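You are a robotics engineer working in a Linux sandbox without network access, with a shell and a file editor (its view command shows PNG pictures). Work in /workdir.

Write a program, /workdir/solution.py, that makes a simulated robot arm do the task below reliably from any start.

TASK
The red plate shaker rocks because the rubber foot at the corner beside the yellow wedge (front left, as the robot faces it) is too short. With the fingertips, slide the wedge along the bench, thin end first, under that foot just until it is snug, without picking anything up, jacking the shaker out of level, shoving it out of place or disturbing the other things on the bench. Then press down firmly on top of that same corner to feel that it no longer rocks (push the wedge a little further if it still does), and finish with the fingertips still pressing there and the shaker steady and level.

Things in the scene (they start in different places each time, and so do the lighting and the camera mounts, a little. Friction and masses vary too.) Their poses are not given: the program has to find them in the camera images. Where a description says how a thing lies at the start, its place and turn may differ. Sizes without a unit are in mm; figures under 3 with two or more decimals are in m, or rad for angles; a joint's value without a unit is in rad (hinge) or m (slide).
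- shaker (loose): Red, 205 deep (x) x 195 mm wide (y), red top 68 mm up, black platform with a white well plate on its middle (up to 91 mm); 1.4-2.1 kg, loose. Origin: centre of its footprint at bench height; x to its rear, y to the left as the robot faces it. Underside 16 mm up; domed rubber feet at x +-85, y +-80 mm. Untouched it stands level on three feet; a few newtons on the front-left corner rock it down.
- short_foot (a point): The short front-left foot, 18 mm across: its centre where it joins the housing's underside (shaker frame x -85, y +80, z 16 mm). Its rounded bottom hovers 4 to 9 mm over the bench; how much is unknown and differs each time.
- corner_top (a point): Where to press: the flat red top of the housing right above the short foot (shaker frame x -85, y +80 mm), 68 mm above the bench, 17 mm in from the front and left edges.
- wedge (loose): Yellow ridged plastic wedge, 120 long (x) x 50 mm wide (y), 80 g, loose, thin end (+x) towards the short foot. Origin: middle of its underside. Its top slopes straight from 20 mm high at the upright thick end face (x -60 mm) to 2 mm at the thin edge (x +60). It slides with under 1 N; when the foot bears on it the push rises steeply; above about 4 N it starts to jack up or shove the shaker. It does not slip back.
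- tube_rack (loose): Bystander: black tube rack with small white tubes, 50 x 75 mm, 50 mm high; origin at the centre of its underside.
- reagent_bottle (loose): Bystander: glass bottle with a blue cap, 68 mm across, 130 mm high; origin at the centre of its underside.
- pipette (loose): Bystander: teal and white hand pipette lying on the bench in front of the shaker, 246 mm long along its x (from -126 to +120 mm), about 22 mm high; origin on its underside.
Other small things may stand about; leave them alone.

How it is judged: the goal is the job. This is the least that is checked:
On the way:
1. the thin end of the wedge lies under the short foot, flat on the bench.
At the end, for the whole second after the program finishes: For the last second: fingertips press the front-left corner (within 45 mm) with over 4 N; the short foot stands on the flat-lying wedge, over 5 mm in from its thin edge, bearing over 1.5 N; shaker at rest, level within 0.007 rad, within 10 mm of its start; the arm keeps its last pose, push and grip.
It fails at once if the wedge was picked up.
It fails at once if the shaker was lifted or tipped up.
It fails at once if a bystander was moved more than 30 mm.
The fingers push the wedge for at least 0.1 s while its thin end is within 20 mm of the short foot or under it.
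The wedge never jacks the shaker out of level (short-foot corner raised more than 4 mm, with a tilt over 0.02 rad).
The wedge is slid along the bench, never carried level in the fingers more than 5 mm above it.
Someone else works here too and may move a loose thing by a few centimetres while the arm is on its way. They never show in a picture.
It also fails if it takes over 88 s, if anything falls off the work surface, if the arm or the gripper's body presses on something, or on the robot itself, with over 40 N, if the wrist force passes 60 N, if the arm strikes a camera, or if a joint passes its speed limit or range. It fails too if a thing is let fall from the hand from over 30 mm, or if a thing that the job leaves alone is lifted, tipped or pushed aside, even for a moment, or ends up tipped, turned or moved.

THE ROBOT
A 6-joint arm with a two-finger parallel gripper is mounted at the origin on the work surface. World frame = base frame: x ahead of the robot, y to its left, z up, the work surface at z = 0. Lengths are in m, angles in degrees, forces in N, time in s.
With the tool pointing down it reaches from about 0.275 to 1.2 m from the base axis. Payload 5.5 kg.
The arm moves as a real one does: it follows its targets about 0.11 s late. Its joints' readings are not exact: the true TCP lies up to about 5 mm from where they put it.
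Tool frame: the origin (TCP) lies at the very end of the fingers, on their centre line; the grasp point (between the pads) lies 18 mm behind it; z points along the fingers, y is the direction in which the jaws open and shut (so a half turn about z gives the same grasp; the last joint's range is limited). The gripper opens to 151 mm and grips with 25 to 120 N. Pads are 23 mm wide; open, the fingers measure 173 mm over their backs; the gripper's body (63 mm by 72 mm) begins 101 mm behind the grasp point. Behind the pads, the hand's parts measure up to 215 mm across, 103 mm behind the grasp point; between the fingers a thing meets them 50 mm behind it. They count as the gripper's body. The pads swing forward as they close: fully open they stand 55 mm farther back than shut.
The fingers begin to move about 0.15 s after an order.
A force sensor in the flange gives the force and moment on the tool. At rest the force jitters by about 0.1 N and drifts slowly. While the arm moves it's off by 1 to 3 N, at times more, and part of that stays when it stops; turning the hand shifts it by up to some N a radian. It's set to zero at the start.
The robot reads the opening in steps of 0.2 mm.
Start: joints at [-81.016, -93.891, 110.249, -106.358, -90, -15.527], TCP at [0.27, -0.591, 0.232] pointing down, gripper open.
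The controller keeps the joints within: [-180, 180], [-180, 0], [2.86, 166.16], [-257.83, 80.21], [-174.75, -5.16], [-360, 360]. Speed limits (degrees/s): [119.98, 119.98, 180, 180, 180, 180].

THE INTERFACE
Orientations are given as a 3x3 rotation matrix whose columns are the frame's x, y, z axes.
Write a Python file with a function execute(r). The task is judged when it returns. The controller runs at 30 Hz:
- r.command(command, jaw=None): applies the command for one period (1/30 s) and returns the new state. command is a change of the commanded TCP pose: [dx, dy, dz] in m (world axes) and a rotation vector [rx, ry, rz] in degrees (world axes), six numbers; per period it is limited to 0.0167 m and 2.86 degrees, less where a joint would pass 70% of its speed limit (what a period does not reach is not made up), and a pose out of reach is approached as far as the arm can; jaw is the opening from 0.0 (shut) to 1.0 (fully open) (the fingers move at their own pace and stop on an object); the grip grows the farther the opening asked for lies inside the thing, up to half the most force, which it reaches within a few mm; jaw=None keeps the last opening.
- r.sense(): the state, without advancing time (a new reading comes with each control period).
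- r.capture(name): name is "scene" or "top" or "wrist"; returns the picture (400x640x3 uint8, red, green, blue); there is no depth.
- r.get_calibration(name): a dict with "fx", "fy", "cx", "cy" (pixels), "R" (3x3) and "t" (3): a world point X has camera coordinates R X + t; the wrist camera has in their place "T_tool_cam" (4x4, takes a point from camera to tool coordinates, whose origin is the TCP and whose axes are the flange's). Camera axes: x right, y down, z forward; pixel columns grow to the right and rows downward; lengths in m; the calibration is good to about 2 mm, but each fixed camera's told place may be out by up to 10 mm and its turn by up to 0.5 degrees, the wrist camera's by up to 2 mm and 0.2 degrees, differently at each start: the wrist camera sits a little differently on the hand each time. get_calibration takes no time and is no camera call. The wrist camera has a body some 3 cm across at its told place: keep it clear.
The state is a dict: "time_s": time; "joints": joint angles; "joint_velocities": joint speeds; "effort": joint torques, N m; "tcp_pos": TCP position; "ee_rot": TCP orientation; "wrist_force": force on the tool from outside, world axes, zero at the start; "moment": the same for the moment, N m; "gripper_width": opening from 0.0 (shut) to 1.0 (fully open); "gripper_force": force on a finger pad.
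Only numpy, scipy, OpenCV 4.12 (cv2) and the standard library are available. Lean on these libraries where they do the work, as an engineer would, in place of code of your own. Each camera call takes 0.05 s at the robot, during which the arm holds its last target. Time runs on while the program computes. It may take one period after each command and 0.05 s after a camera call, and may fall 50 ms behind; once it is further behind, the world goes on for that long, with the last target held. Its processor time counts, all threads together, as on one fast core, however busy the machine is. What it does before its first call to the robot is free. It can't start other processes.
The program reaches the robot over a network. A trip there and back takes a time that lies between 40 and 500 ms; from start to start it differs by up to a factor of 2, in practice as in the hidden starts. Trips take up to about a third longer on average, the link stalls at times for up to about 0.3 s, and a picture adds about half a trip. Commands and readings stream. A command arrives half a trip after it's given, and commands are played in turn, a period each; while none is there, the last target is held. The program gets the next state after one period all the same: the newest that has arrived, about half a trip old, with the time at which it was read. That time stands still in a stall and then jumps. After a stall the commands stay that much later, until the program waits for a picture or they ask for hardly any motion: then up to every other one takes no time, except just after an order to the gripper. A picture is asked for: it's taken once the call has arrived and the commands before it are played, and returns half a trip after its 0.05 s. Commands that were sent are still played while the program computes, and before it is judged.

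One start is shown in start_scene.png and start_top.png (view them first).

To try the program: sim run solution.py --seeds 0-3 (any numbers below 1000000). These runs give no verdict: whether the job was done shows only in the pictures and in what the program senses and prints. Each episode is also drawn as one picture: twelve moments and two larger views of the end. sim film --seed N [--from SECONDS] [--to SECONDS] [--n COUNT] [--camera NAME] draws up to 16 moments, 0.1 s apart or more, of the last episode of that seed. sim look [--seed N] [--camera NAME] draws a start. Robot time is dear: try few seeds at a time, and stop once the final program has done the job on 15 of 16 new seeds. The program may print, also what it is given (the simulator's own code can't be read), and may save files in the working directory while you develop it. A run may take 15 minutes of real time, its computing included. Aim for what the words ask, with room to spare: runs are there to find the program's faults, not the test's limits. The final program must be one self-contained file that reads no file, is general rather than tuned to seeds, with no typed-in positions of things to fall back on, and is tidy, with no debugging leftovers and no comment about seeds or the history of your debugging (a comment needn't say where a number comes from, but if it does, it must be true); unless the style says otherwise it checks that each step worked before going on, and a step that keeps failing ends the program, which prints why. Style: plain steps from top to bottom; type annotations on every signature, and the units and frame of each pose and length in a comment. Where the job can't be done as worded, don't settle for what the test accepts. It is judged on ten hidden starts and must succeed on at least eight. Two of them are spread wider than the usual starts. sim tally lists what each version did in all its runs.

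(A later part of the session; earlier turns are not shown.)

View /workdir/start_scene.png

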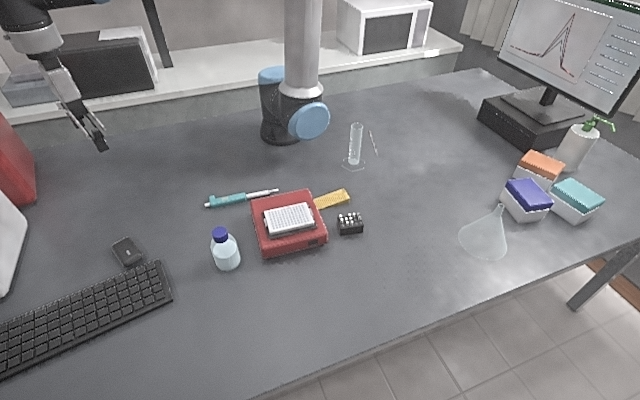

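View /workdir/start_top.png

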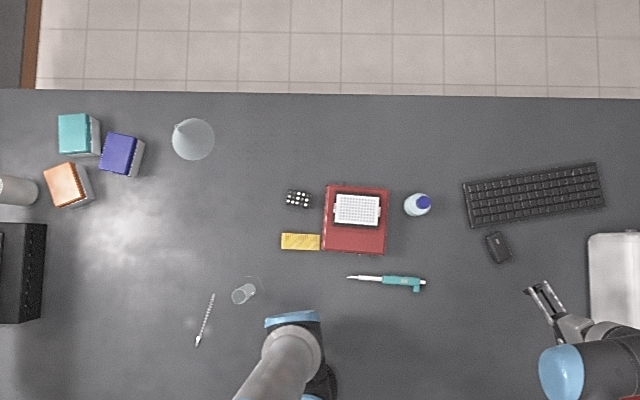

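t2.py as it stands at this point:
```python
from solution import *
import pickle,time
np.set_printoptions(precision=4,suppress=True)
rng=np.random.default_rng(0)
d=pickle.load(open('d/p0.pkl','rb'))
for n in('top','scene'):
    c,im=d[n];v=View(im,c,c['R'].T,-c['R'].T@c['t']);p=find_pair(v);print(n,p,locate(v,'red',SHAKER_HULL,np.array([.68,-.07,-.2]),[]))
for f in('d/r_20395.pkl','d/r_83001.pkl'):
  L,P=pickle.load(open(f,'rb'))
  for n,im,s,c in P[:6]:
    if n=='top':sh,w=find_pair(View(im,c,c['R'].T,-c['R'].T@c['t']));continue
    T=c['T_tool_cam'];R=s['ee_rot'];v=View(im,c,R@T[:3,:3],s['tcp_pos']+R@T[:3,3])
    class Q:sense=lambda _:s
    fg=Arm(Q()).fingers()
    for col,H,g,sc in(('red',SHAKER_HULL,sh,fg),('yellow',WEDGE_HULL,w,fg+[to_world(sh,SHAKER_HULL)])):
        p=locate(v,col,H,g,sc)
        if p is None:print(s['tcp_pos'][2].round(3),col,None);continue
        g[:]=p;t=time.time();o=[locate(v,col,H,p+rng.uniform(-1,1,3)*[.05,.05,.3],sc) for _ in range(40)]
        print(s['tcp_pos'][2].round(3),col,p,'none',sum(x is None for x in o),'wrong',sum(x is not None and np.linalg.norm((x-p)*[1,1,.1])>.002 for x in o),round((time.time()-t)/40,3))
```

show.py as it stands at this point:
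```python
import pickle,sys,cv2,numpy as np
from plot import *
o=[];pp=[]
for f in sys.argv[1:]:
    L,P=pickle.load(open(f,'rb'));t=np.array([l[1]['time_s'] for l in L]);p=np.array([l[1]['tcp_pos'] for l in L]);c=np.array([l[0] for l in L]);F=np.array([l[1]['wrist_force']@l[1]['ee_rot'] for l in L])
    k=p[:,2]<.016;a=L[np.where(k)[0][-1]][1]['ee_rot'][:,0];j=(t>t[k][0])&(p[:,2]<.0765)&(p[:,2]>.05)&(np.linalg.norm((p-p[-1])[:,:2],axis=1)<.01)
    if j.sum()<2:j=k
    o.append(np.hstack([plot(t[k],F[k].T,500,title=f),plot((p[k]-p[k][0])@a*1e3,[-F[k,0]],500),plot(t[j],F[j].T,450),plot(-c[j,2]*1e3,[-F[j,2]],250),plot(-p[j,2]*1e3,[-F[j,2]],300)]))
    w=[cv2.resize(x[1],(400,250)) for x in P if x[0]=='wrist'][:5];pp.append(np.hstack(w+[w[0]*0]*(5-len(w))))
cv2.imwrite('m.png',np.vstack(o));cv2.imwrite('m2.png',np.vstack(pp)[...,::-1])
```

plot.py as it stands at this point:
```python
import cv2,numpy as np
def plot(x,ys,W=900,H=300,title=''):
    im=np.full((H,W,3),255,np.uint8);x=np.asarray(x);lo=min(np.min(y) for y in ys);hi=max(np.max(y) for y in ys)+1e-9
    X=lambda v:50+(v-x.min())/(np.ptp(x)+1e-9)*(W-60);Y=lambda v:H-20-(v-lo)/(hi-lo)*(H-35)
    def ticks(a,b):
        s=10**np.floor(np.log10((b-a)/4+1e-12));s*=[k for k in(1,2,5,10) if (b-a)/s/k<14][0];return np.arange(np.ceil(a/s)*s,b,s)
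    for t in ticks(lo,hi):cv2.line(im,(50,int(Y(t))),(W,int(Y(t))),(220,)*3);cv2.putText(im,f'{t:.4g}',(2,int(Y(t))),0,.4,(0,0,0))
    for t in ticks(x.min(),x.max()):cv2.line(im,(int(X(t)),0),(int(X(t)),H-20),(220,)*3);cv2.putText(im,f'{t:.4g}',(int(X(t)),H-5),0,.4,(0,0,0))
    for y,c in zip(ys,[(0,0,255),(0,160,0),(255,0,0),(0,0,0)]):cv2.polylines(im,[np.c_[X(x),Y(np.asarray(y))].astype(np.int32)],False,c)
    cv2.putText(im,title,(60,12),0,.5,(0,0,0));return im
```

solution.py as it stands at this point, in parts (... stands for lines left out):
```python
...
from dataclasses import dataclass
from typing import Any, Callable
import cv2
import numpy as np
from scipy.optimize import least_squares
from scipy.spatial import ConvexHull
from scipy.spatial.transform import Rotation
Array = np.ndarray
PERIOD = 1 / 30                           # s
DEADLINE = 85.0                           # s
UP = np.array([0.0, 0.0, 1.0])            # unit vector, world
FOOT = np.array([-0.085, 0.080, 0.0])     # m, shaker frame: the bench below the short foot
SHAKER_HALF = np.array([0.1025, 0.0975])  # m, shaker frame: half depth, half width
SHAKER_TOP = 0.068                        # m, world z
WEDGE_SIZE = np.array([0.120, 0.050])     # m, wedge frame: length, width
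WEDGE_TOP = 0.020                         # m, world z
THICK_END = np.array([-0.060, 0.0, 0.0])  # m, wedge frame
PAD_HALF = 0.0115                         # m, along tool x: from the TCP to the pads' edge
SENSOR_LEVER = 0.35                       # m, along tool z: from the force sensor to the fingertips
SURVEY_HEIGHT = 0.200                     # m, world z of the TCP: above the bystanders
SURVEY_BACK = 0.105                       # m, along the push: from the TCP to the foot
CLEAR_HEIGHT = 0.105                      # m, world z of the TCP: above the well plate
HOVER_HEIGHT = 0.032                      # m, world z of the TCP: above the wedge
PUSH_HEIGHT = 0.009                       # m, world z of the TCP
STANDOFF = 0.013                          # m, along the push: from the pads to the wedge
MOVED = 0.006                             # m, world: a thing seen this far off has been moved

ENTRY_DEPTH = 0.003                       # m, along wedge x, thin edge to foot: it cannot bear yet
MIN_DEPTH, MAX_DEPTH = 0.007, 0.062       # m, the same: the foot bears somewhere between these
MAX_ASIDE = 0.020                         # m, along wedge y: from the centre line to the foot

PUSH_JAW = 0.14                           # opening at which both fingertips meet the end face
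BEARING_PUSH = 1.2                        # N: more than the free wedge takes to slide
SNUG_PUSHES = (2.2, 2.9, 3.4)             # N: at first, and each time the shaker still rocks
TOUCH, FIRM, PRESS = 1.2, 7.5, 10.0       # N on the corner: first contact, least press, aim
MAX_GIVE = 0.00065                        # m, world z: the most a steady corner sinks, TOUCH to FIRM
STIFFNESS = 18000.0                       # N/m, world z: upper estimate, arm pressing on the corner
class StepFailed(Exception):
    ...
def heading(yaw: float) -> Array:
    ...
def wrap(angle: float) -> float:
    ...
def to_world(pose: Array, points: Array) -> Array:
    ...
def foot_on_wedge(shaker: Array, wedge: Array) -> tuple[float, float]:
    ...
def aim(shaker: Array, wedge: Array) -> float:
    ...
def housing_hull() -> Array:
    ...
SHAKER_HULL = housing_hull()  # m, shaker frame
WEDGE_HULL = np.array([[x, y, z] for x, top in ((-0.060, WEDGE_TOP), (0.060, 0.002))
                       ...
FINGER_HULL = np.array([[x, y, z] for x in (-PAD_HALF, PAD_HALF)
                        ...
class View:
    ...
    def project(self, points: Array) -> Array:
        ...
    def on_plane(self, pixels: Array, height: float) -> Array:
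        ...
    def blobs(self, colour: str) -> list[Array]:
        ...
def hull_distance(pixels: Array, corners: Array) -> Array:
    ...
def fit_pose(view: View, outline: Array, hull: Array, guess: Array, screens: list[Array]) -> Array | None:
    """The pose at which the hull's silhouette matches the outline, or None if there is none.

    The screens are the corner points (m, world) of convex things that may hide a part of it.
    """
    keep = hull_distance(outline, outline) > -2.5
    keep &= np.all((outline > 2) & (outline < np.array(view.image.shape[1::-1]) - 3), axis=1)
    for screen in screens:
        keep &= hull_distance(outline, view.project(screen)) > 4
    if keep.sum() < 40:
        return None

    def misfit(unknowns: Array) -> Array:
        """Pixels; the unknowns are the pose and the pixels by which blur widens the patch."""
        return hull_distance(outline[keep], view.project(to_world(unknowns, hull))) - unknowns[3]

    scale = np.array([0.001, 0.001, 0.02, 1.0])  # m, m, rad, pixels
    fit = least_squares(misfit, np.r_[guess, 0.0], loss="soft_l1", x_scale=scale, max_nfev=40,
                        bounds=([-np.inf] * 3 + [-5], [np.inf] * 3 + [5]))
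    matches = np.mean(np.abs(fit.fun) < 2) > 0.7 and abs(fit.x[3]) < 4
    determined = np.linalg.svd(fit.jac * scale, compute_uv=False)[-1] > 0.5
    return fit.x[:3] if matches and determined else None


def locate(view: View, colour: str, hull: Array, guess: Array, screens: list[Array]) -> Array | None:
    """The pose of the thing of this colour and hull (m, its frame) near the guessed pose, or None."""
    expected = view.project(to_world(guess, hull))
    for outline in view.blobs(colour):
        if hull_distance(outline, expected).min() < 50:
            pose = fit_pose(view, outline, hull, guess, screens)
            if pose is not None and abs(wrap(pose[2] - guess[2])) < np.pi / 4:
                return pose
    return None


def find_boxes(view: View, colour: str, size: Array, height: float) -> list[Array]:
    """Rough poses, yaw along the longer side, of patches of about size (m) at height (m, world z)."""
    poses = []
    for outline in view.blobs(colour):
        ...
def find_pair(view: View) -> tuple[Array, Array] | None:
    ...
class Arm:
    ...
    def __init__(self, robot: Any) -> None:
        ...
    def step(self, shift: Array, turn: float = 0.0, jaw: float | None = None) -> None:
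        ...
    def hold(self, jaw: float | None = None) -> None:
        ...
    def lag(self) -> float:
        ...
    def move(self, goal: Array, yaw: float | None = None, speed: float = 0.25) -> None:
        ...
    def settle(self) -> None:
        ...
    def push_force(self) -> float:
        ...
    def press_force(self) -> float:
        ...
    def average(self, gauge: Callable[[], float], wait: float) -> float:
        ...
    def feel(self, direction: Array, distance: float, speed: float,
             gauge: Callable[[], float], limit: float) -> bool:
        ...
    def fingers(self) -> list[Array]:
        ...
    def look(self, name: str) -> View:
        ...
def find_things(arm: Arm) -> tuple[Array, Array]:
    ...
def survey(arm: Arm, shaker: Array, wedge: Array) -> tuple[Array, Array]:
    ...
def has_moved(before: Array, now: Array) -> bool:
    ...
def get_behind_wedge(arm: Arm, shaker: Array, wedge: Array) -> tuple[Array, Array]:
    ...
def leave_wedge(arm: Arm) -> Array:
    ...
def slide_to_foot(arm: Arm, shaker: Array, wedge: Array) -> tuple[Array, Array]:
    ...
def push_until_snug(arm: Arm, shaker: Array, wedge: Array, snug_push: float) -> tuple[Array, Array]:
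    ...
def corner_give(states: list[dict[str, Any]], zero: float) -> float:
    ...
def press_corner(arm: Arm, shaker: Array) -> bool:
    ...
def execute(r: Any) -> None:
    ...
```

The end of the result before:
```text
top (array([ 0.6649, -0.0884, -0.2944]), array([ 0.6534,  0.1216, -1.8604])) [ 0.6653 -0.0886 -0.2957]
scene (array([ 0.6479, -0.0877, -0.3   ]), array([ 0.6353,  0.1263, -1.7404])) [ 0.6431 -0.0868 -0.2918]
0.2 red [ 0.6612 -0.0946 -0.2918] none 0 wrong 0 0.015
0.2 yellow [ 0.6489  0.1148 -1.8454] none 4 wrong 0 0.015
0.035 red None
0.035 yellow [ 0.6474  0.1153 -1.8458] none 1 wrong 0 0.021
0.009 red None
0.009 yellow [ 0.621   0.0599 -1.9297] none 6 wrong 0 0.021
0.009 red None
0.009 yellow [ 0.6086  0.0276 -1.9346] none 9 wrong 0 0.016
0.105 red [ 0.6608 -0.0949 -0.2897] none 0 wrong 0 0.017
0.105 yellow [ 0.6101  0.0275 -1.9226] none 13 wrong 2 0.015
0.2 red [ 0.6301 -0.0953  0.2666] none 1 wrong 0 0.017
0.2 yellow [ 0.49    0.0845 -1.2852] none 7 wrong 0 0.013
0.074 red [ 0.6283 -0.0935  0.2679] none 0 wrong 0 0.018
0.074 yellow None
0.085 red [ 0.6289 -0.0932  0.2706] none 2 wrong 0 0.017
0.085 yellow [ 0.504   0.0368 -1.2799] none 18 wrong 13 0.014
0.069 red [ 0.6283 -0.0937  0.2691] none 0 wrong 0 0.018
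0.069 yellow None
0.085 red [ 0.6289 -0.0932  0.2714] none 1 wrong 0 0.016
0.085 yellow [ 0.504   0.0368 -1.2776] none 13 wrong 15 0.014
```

```bash
cd /workdir; python3 - <<'E'
s=open('solution.py').read()
a=s.index('    scale = np.array');b=s.index('def locate')
s=s[:a]+'''    scale = np.array([0.001, 0.001, 0.02, 1.0])  # m, m, rad, pixels
    middle = view.on_plane(outline, hull[:, 2].max()).mean(axis=0)  # m, world
    starts = [guess[:2]] + [middle + shift * heading(guess[2])[:2] for shift in (0.04, 0.0, -0.04)]
    best, best_share = None, 0.8
    for start in starts:
        fit = least_squares(misfit, np.r_[start, guess[2], 0.0], loss="soft_l1", x_scale=scale,
                            bounds=([-np.inf] * 3 + [-5], [np.inf] * 3 + [5]), max_nfev=40)
        share = np.mean(np.abs(fit.fun) < 2)
        determined = np.linalg.svd(fit.jac * scale, compute_uv=False)[-1] > 0.5
        plausible = abs(fit.x[3]) < 4 and abs(fit.x[2] - guess[2]) < np.pi / 4
        if determined and plausible and share > best_share:
            best, best_share = fit.x[:3], share
        if best_share > 0.95:
            break
    return best


'''+s[b:]
s=s.replace(' and abs(wrap(pose[2] - guess[2])) < np.pi / 4','')
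open('solution.py','w').write(s)
E
python3 t2.py;cat solution.py rec.py > t.py; sim run t.py --seeds 3-6 | tee out; python3 show.py $(grep -o 'd/r_.*pkl' out)
```

View /workdir/m.png

View /workdir/m2.png

```text
top (array([ 0.6649, -0.0884, -0.2944]), array([ 0.6534,  0.1216, -1.8604])) [ 0.6653 -0.0886 -0.2957]
scene (array([ 0.6479, -0.0877, -0.3   ]), array([ 0.6353,  0.1263, -1.7404])) [ 0.6431 -0.0868 -0.2918]
0.2 red [ 0.6612 -0.0946 -0.2918] none 0 wrong 0 0.018
0.2 yellow [ 0.6489  0.1148 -1.8454] none 0 wrong 0 0.02
0.035 red None
0.035 yellow [ 0.6474  0.1153 -1.8458] none 0 wrong 0 0.02
0.009 red None
0.009 yellow [ 0.621   0.0599 -1.9297] none 0 wrong 0 0.02
0.009 red None
0.009 yellow [ 0.6086  0.0276 -1.9346] none 0 wrong 0 0.016
0.105 red [ 0.6608 -0.0949 -0.2897] none 0 wrong 0 0.016
0.105 yellow [ 0.6101  0.0275 -1.9226] none 0 wrong 0 0.016
0.2 red [ 0.6301 -0.0953  0.2666] none 0 wrong 0 0.019
0.2 yellow [ 0.49    0.0845 -1.2852] none 0 wrong 0 0.018
0.074 red [ 0.6283 -0.0935  0.2679] none 0 wrong 0 0.029
0.074 yellow None
0.085 red [ 0.6289 -0.0932  0.2706] none 0 wrong 0 0.028
0.085 yellow [ 0.5152  0.0002 -1.278 ] none 0 wrong 0 0.016
0.069 red [ 0.6283 -0.0937  0.2691] none 0 wrong 0 0.019
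0.069 yellow None
0.085 red [ 0.6289 -0.0932  0.2714] none 0 wrong 0 0.022
0.085 yellow [ 0.5157 -0.0009 -1.2761] none 0 wrong 0 0.03
seed 3: ran (39.53 s, 0.05 s of it while the program computed)
  peaks (forces smoothed over 0.04 s; joint_speed as a share of its limit): {'wrist_N': 10.74, 'joint_speed': 0.43}
  printed:
    Pushed with 2.1 N: the foot is 13 mm in from the thin edge, 0 mm off the centre line.
    The corner is steady: it gave 0.26 mm; pressing with 9.6 N.
    d/r_06857.pkl
seed 4: ran (49.61 s, 0.12 s of it while the program computed)
  peaks (forces smoothed over 0.04 s; joint_speed as a share of its limit): {'wrist_N': 12.82, 'joint_speed': 0.4}
  printed:
    Pushed with 2.2 N: the foot is 31 mm in from the thin edge, 0 mm off the centre line.
    The corner is steady: it gave 0.25 mm; pressing with 11.4 N.
    d/r_37410.pkl
seed 5: ran (39.42 s, 0.12 s of it while the program computed)
  peaks (forces smoothed over 0.04 s; joint_speed as a share of its limit): {'wrist_N': 10.85, 'joint_speed': 0.44}
  printed:
    Pushed with 2.8 N: the foot is 13 mm in from the thin edge, 0 mm off the centre line.
    The corner is steady: it gave 0.26 mm; pressing with 9.5 N.
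    d/r_47608.pkl
seed 6: ran (52.84 s, 0.19 s of it while the program computed)
  peaks (forces smoothed over 0.04 s; joint_speed as a share of its limit): {'wrist_N': 11.96, 'joint_speed': 0.4}
  printed:
    Pushed with 2.3 N: the foot is 45 mm in from the thin edge, 0 mm off the centre line.
    The corner is steady: it gave 0.22 mm; pressing with 10.3 N.
    d/r_65180.pkl
seed 3 drawn, picture: /workdir/pics/film_13_3.png
seed 4 drawn, picture: /workdir/pics/film_13_4.png
seed 5 drawn, picture: /workdir/pics/film_13_5.png
seed 6 drawn, picture: /workdir/pics/film_13_6.png
4 run
```

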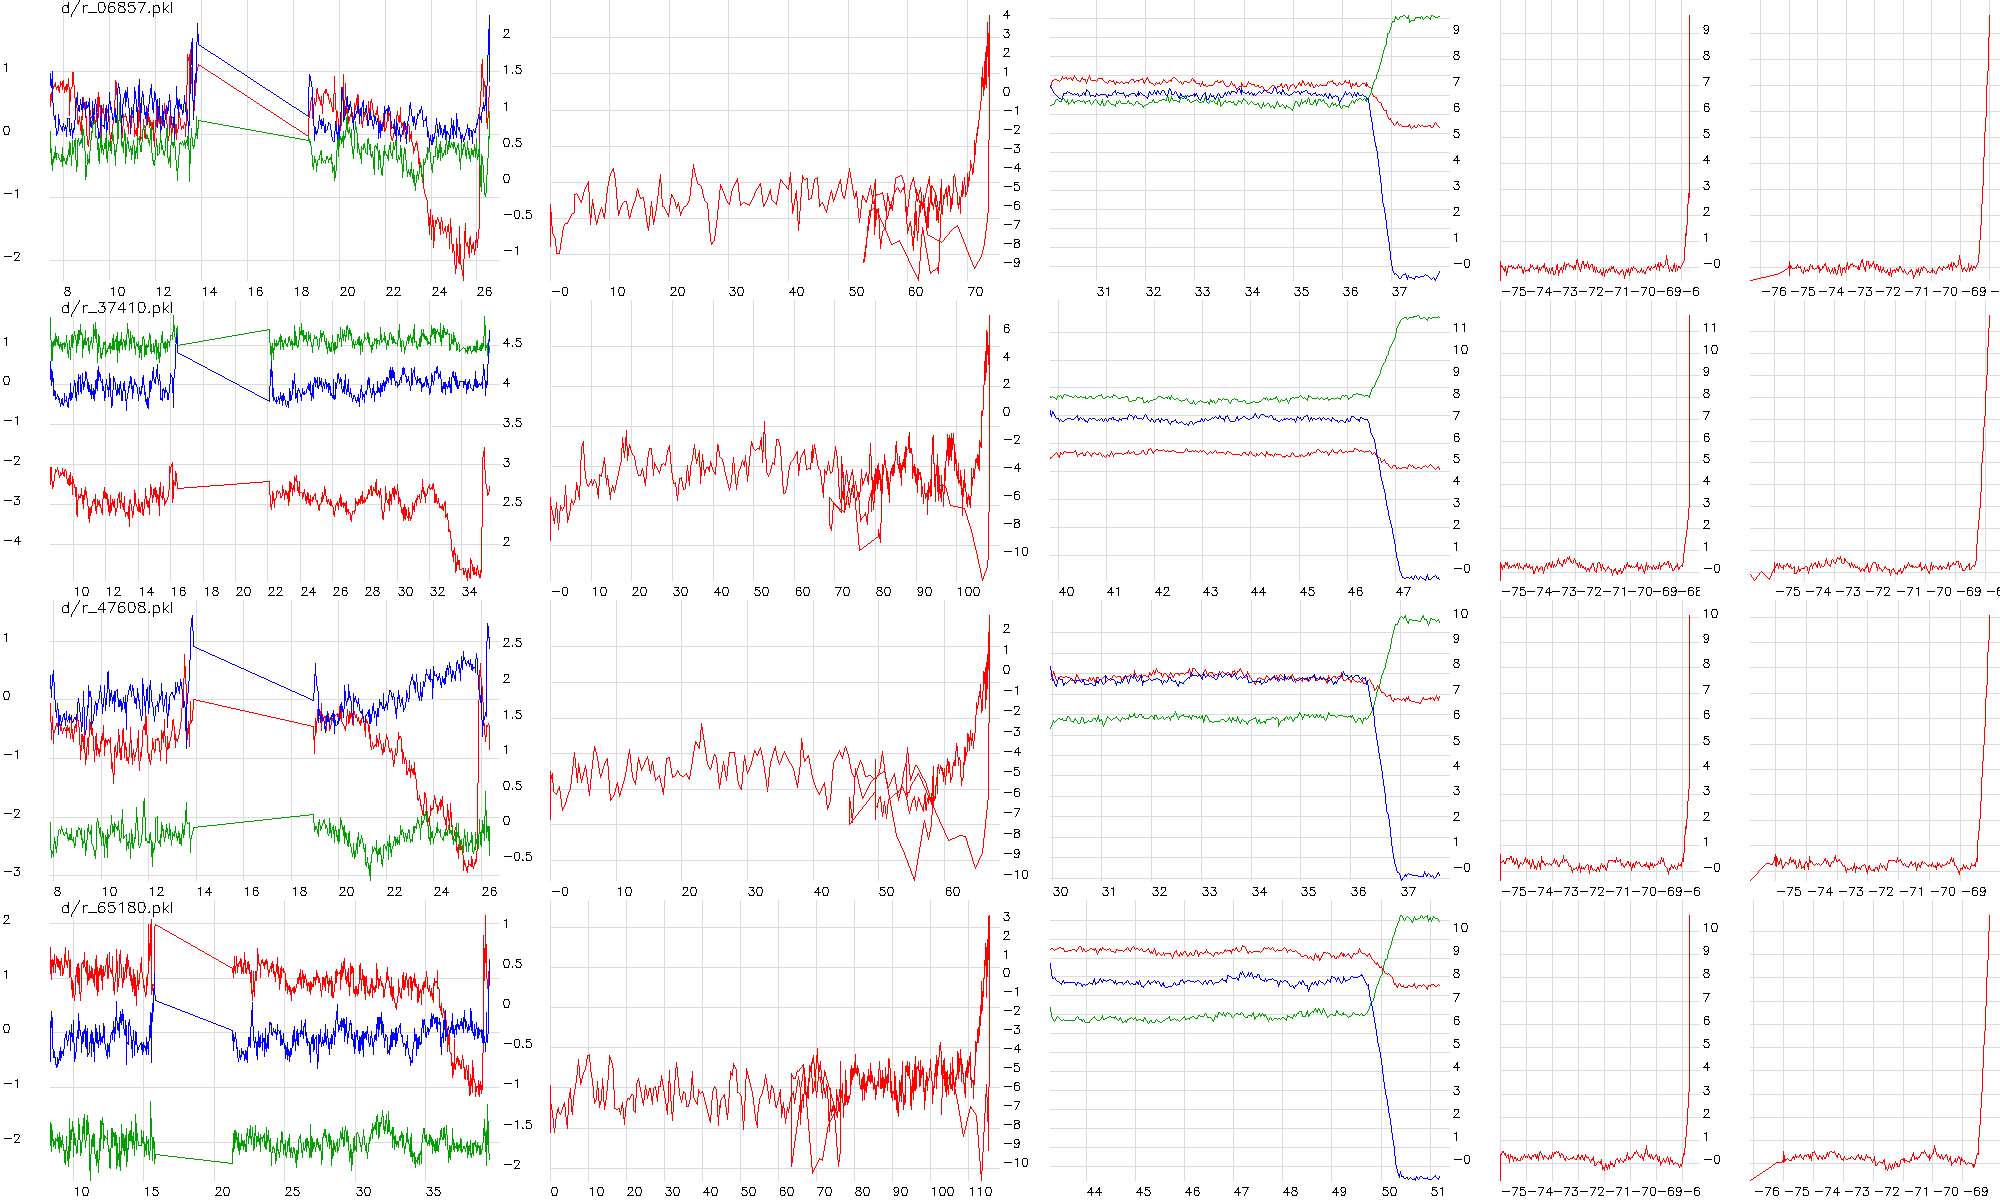

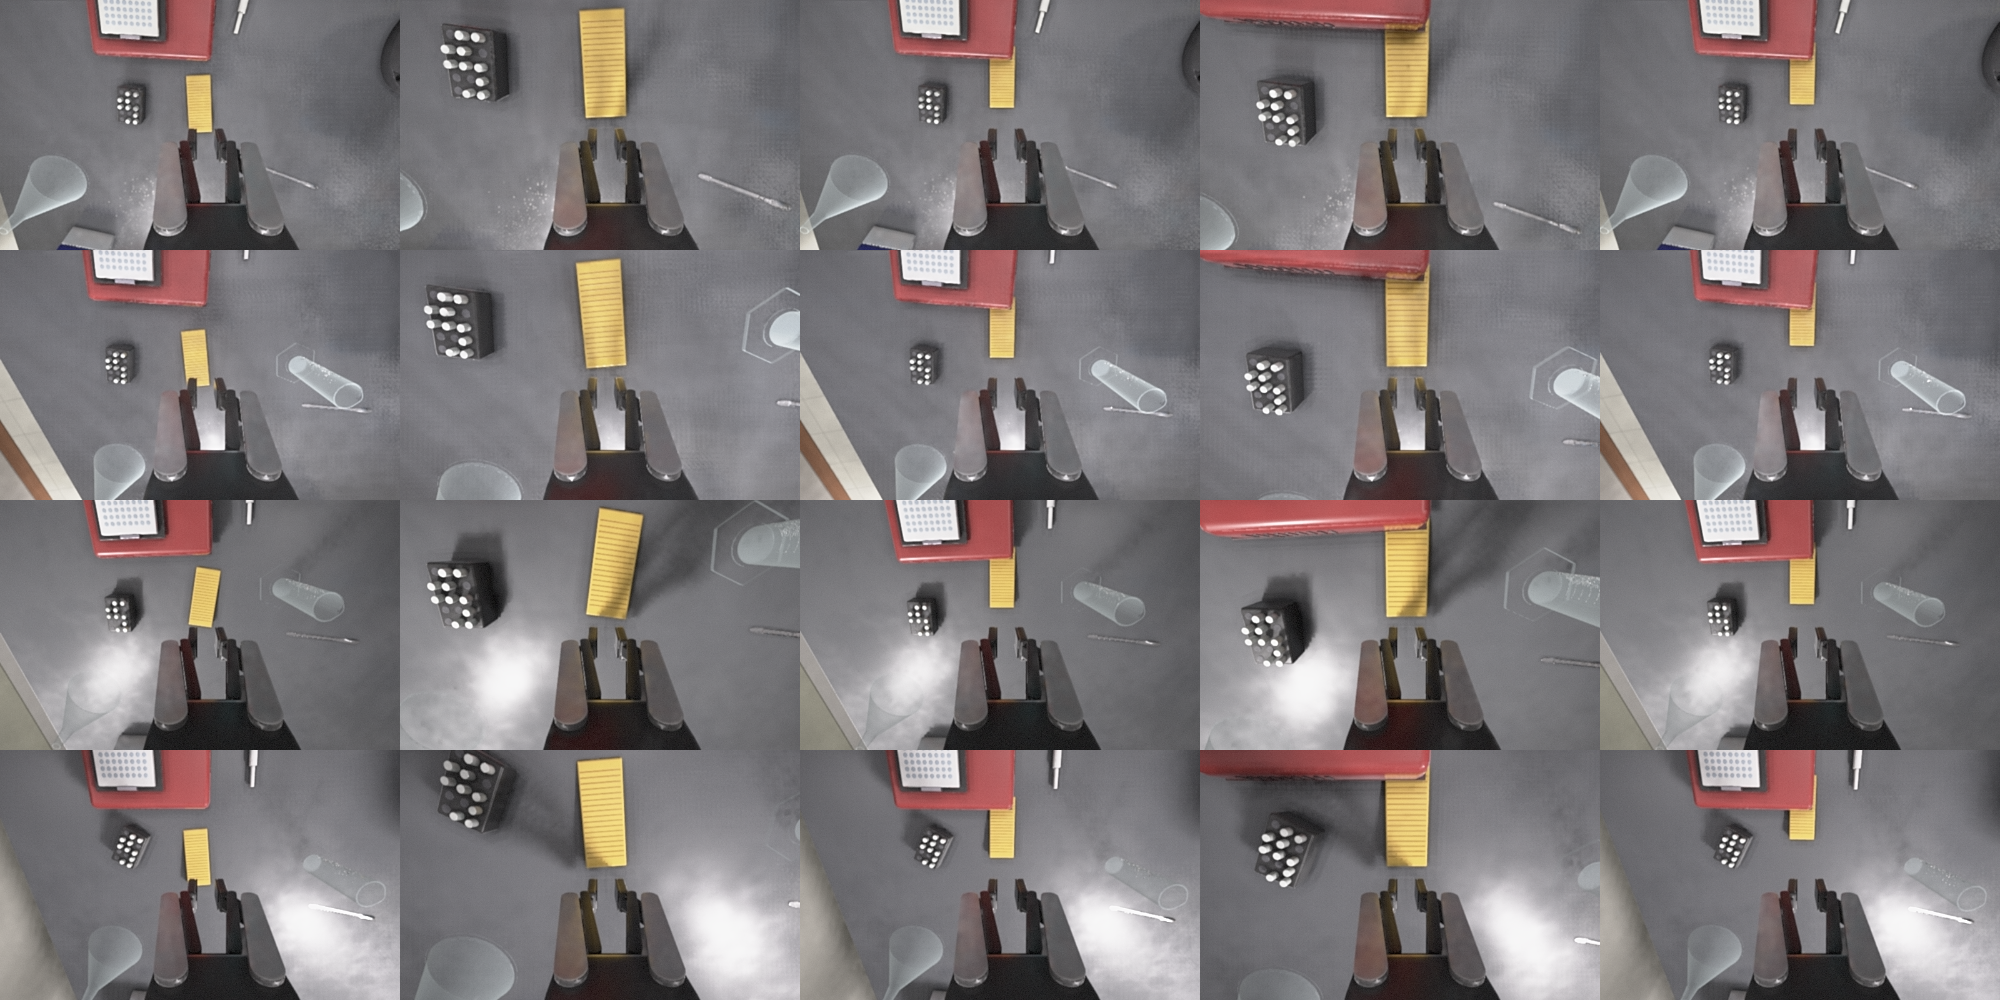

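```bash
cd /workdir; cat > an.py <<'E'
import solution as S
from solution import *
import pickle,sys
from plot import *
np.set_printoptions(precision=1,suppress=True)
ls=S.least_squares;last=[]
def spy(*a,**k):
    f=ls(*a,**k);last.append((round(float(np.mean(abs(f.fun)<2)),2),round(float(f.x[3]),1)));return f
S.least_squares=spy
o=[];ims=[]
for f in sys.argv[1:]:
    L,P=pickle.load(open(f,'rb'));sv=[];ws=[];sc=[];last.clear();row=[];miss=0
    for n,im,s,c in P:
        if n!='wrist':
            v=View(im,c,c['R'].T,-c['R'].T@c['t'])
            if n=='top':sh,w=find_pair(v);ws.append(foot_on_wedge(sh,w))
            else:sc.append(locate(v,'red',SHAKER_HULL,sh,[]))
            continue
        T=c['T_tool_cam'];R=s['ee_rot'];v=View(im,c,R@T[:3,:3],s['tcp_pos']+R@T[:3,3])
        class Q:sense=lambda _:s
        fg=Arm(Q()).fingers()
        if s['tcp_pos'][2]>.15:
            x=locate(v,'red',SHAKER_HULL,sh,fg)
            if x is None:miss+=1
            else:sh=x;sv.append(sh)
        x=locate(v,'yellow',WEDGE_HULL,w,fg+[to_world(sh,SHAKER_HULL)])
        if x is None:miss+=1
        else:w=x;ws.append(foot_on_wedge(sh,w))
        im=im.copy()
        for b in v.blobs('yellow')+v.blobs('red'):im[b[:,1].astype(int),b[:,0].astype(int)]=(0,0,255)
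        row.append(im[:230,130:400])
    p=np.array([l[1]['tcp_pos'] for l in L]);M=np.array([l[1]['moment']@l[1]['ee_rot'] for l in L]);k=np.where(abs(p[:,2]-.009)<.0005)[0];a=L[k[-1]][1]['ee_rot'][:,0];d=p[k]@a*1e3;j=(d>d.max()-14)&(np.arange(len(k))<=d.argmax());j[:np.where(np.diff(k)>1)[0][-1]+1]=0
    print(f,'miss',miss,'scene none',sum(x is None for x in sc),'minshare',min(last)[0],'margin',max(abs(x[1]) for x in last),'shaker shift',(sv[-1]-sv[0])*1e3,'scene ptp',np.ptp([x for x in sc if x is not None],axis=0)*1e3,'endz %.2f'%(p[-1,2]*1e3),'\n  ',*(np.array(ws)*1e3))
    ims.append(np.hstack((row+row)[:5]+[plot(d[j]-d.max(),[-M[k,1][j]/.35],500,230)]))
cv2.imwrite('m.png',np.vstack(ims)[...,::-1])
E
python3 an.py $(grep -o 'd/r_.*pkl' out)
```

View /workdir/m.png

```text
d/r_06857.pkl miss 0 scene none 0 minshare 0.99 margin 2.2 shaker shift [ 0.9 -0.2  4.6] scene ptp [0.4 0.2 2.1] endz 67.97 
   [-49.5  -8.9] [-49.3  -8.7] [-49.7  -7.6] [ 4.5 -0.5] [3.8 1. ] [12.7  0.2]
d/r_37410.pkl miss 0 scene none 0 minshare 0.99 margin 1.7 shaker shift [ 0.6 -0.5  3. ] scene ptp [0.6 0.2 5.9] endz 67.86 
   [-65.5 -13.1] [-65.2 -15.8] [-65.8 -15.6] [ 4.6 -0.2] [4.6 0.8] [31.2 -0.1]
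d/r_47608.pkl miss 0 scene none 0 minshare 0.98 margin 1.4 shaker shift [ 1.1 -0.3  9.3] scene ptp [0.2 0.4 2.7] endz 68.03 
   [-42.2  21. ] [-42.3  21.8] [-42.4  23.1] [4.8 0. ] [4.8 0.8] [12.6 -0.3]
d/r_65180.pkl miss 0 scene none 0 minshare 0.94 margin 3.5 shaker shift [ 0.9  0.4 -2. ] scene ptp [1.1 0.7 9.9] endz 68.09 
   [-59.4 -16.9] [-60.5 -13.4] [-60.4 -12.7] [4.2 0.4] [4.8 1.1] [44.6  0.5]
```

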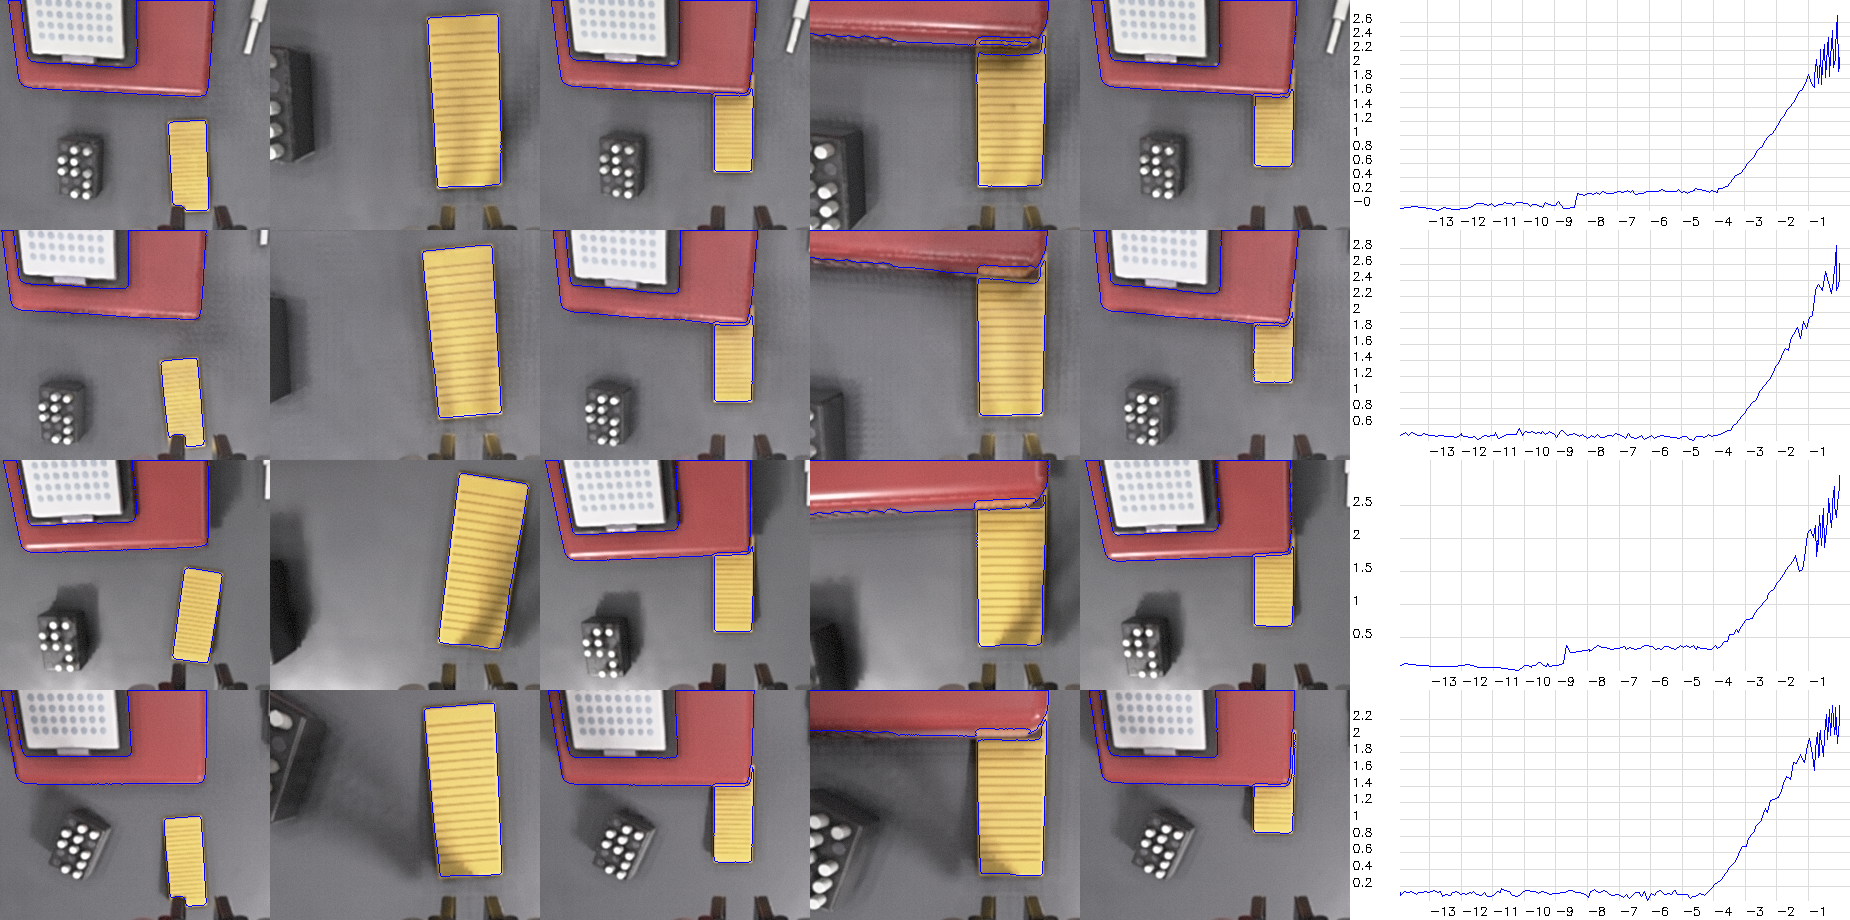

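```bash
cd /workdir; python3 - <<'E'
s=open('solution.py').read()
s=s.replace('[-5], [np.inf] * 3 + [5]','[-7], [np.inf] * 3 + [7]').replace('abs(fit.x[3]) < 4','abs(fit.x[3]) < 6').replace('ENTRY_DEPTH = 0.003','ENTRY_DEPTH = 0.001')
open('solution.py','w').write(s)
rec=open('rec.py').read()
open('ta.py','w').write(s+'''
_p=push_until_snug
def push_until_snug(arm,shaker,wedge,f):
    if f!=SNUG_PUSHES[0]: return _p(arm,shaker,wedge,f)
    shaker,wedge=get_behind_wedge(arm,shaker,wedge)
    arm.feel(heading(arm.yaw),STANDOFF+.021-foot_on_wedge(shaker,wedge)[0],.004,arm.push_force,99)
    return survey(arm,shaker,leave_wedge(arm))
'''+rec)
open('tb.py','w').write(s+'''
_s=slide_to_foot
def slide_to_foot(arm,shaker,wedge):
    home,y=arm.target,arm.yaw;arm.hold(0.0)
    for q,v in (([-.02,-.045,.04],.2),([-.02,-.045,.006],.05),([-.02,-.005,.006],.04),([-.02,-.012,.006],.04),([-.02,-.012,.04],.2)): arm.move(to_world(wedge,np.array(q)),wedge[2],v)
    arm.hold(PUSH_JAW);arm.move(home,y);print('displaced at',arm.state['time_s'])
    cmd=arm.robot.command;buf=[arm.state]*7
    def late(c,j=None):
        buf.append(cmd(c,j));return buf.pop(0)
    arm.robot.command=late
    return _s(arm,shaker,wedge)
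'''+rec)
E
(sim run ta.py --seeds 4; sim run tb.py --seeds 2) | tee out; F=$(grep -o 'd/r_.*pkl' out); python3 show.py $F; cp m.png m2.png; python3 an.py $F
```

View /workdir/m.png

View /workdir/m2.png

```text
seed 4: ran (72.75 s, 0.12 s of it while the program computed)
  peaks (forces smoothed over 0.04 s; joint_speed as a share of its limit): {'wrist_N': 12.88, 'joint_speed': 0.4}
  printed:
    The corner still rocks: it gave 0.69 mm under 6.1 N.
    Pushed with 3.5 N: the foot is 32 mm in from the thin edge, 0 mm off the centre line.
    The corner is steady: it gave 0.27 mm; pressing with 11.5 N.
    d/r_37410.pkl
seed 4 drawn, picture: /workdir/pics/film_14_4.png
1 run
seed 2: ran (59.29 s, 0.11 s of it while the program computed)
  peaks (forces smoothed over 0.04 s; joint_speed as a share of its limit): {'wrist_N': 14.21, 'joint_speed': 0.36}
  printed:
    displaced at 8.6417
    Something is not where it was: looking again.
    Pushed with 2.8 N: the foot is 31 mm in from the thin edge, 0 mm off the centre line.
    The corner is steady: it gave 0.27 mm; pressing with 12.9 N.
    d/r_64494.pkl
seed 2 drawn, picture: /workdir/pics/film_15_2.png
1 run
d/r_37410.pkl miss 0 scene none 0 minshare 0.98 margin 1.7 shaker shift [ 0.7 -0.6  2.6] scene ptp [0.6 0.4 6.4] endz 67.94 
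   [-65.5 -13.1] [-65.2 -15.8] [-65.7 -15.6] [ 3.  -0.4] [2.5 0.9] [24.6 -0. ] [24.4 -0.7] [23.9  1. ] [32.2 -0.3]
d/r_64494.pkl miss 0 scene none 0 minshare 0.99 margin 1.7 shaker shift [ 0.4 -0.2  2.2] scene ptp [0.2 0.1 2.4] endz 67.89 
   [-34.5   2.3] [-33.4   1.5] [-34.2 -28.4] [-34.  -28.6] [-34.3 -28. ] [-0.3 -2.6] [-1.  -2.1] [31.   0.3]
```

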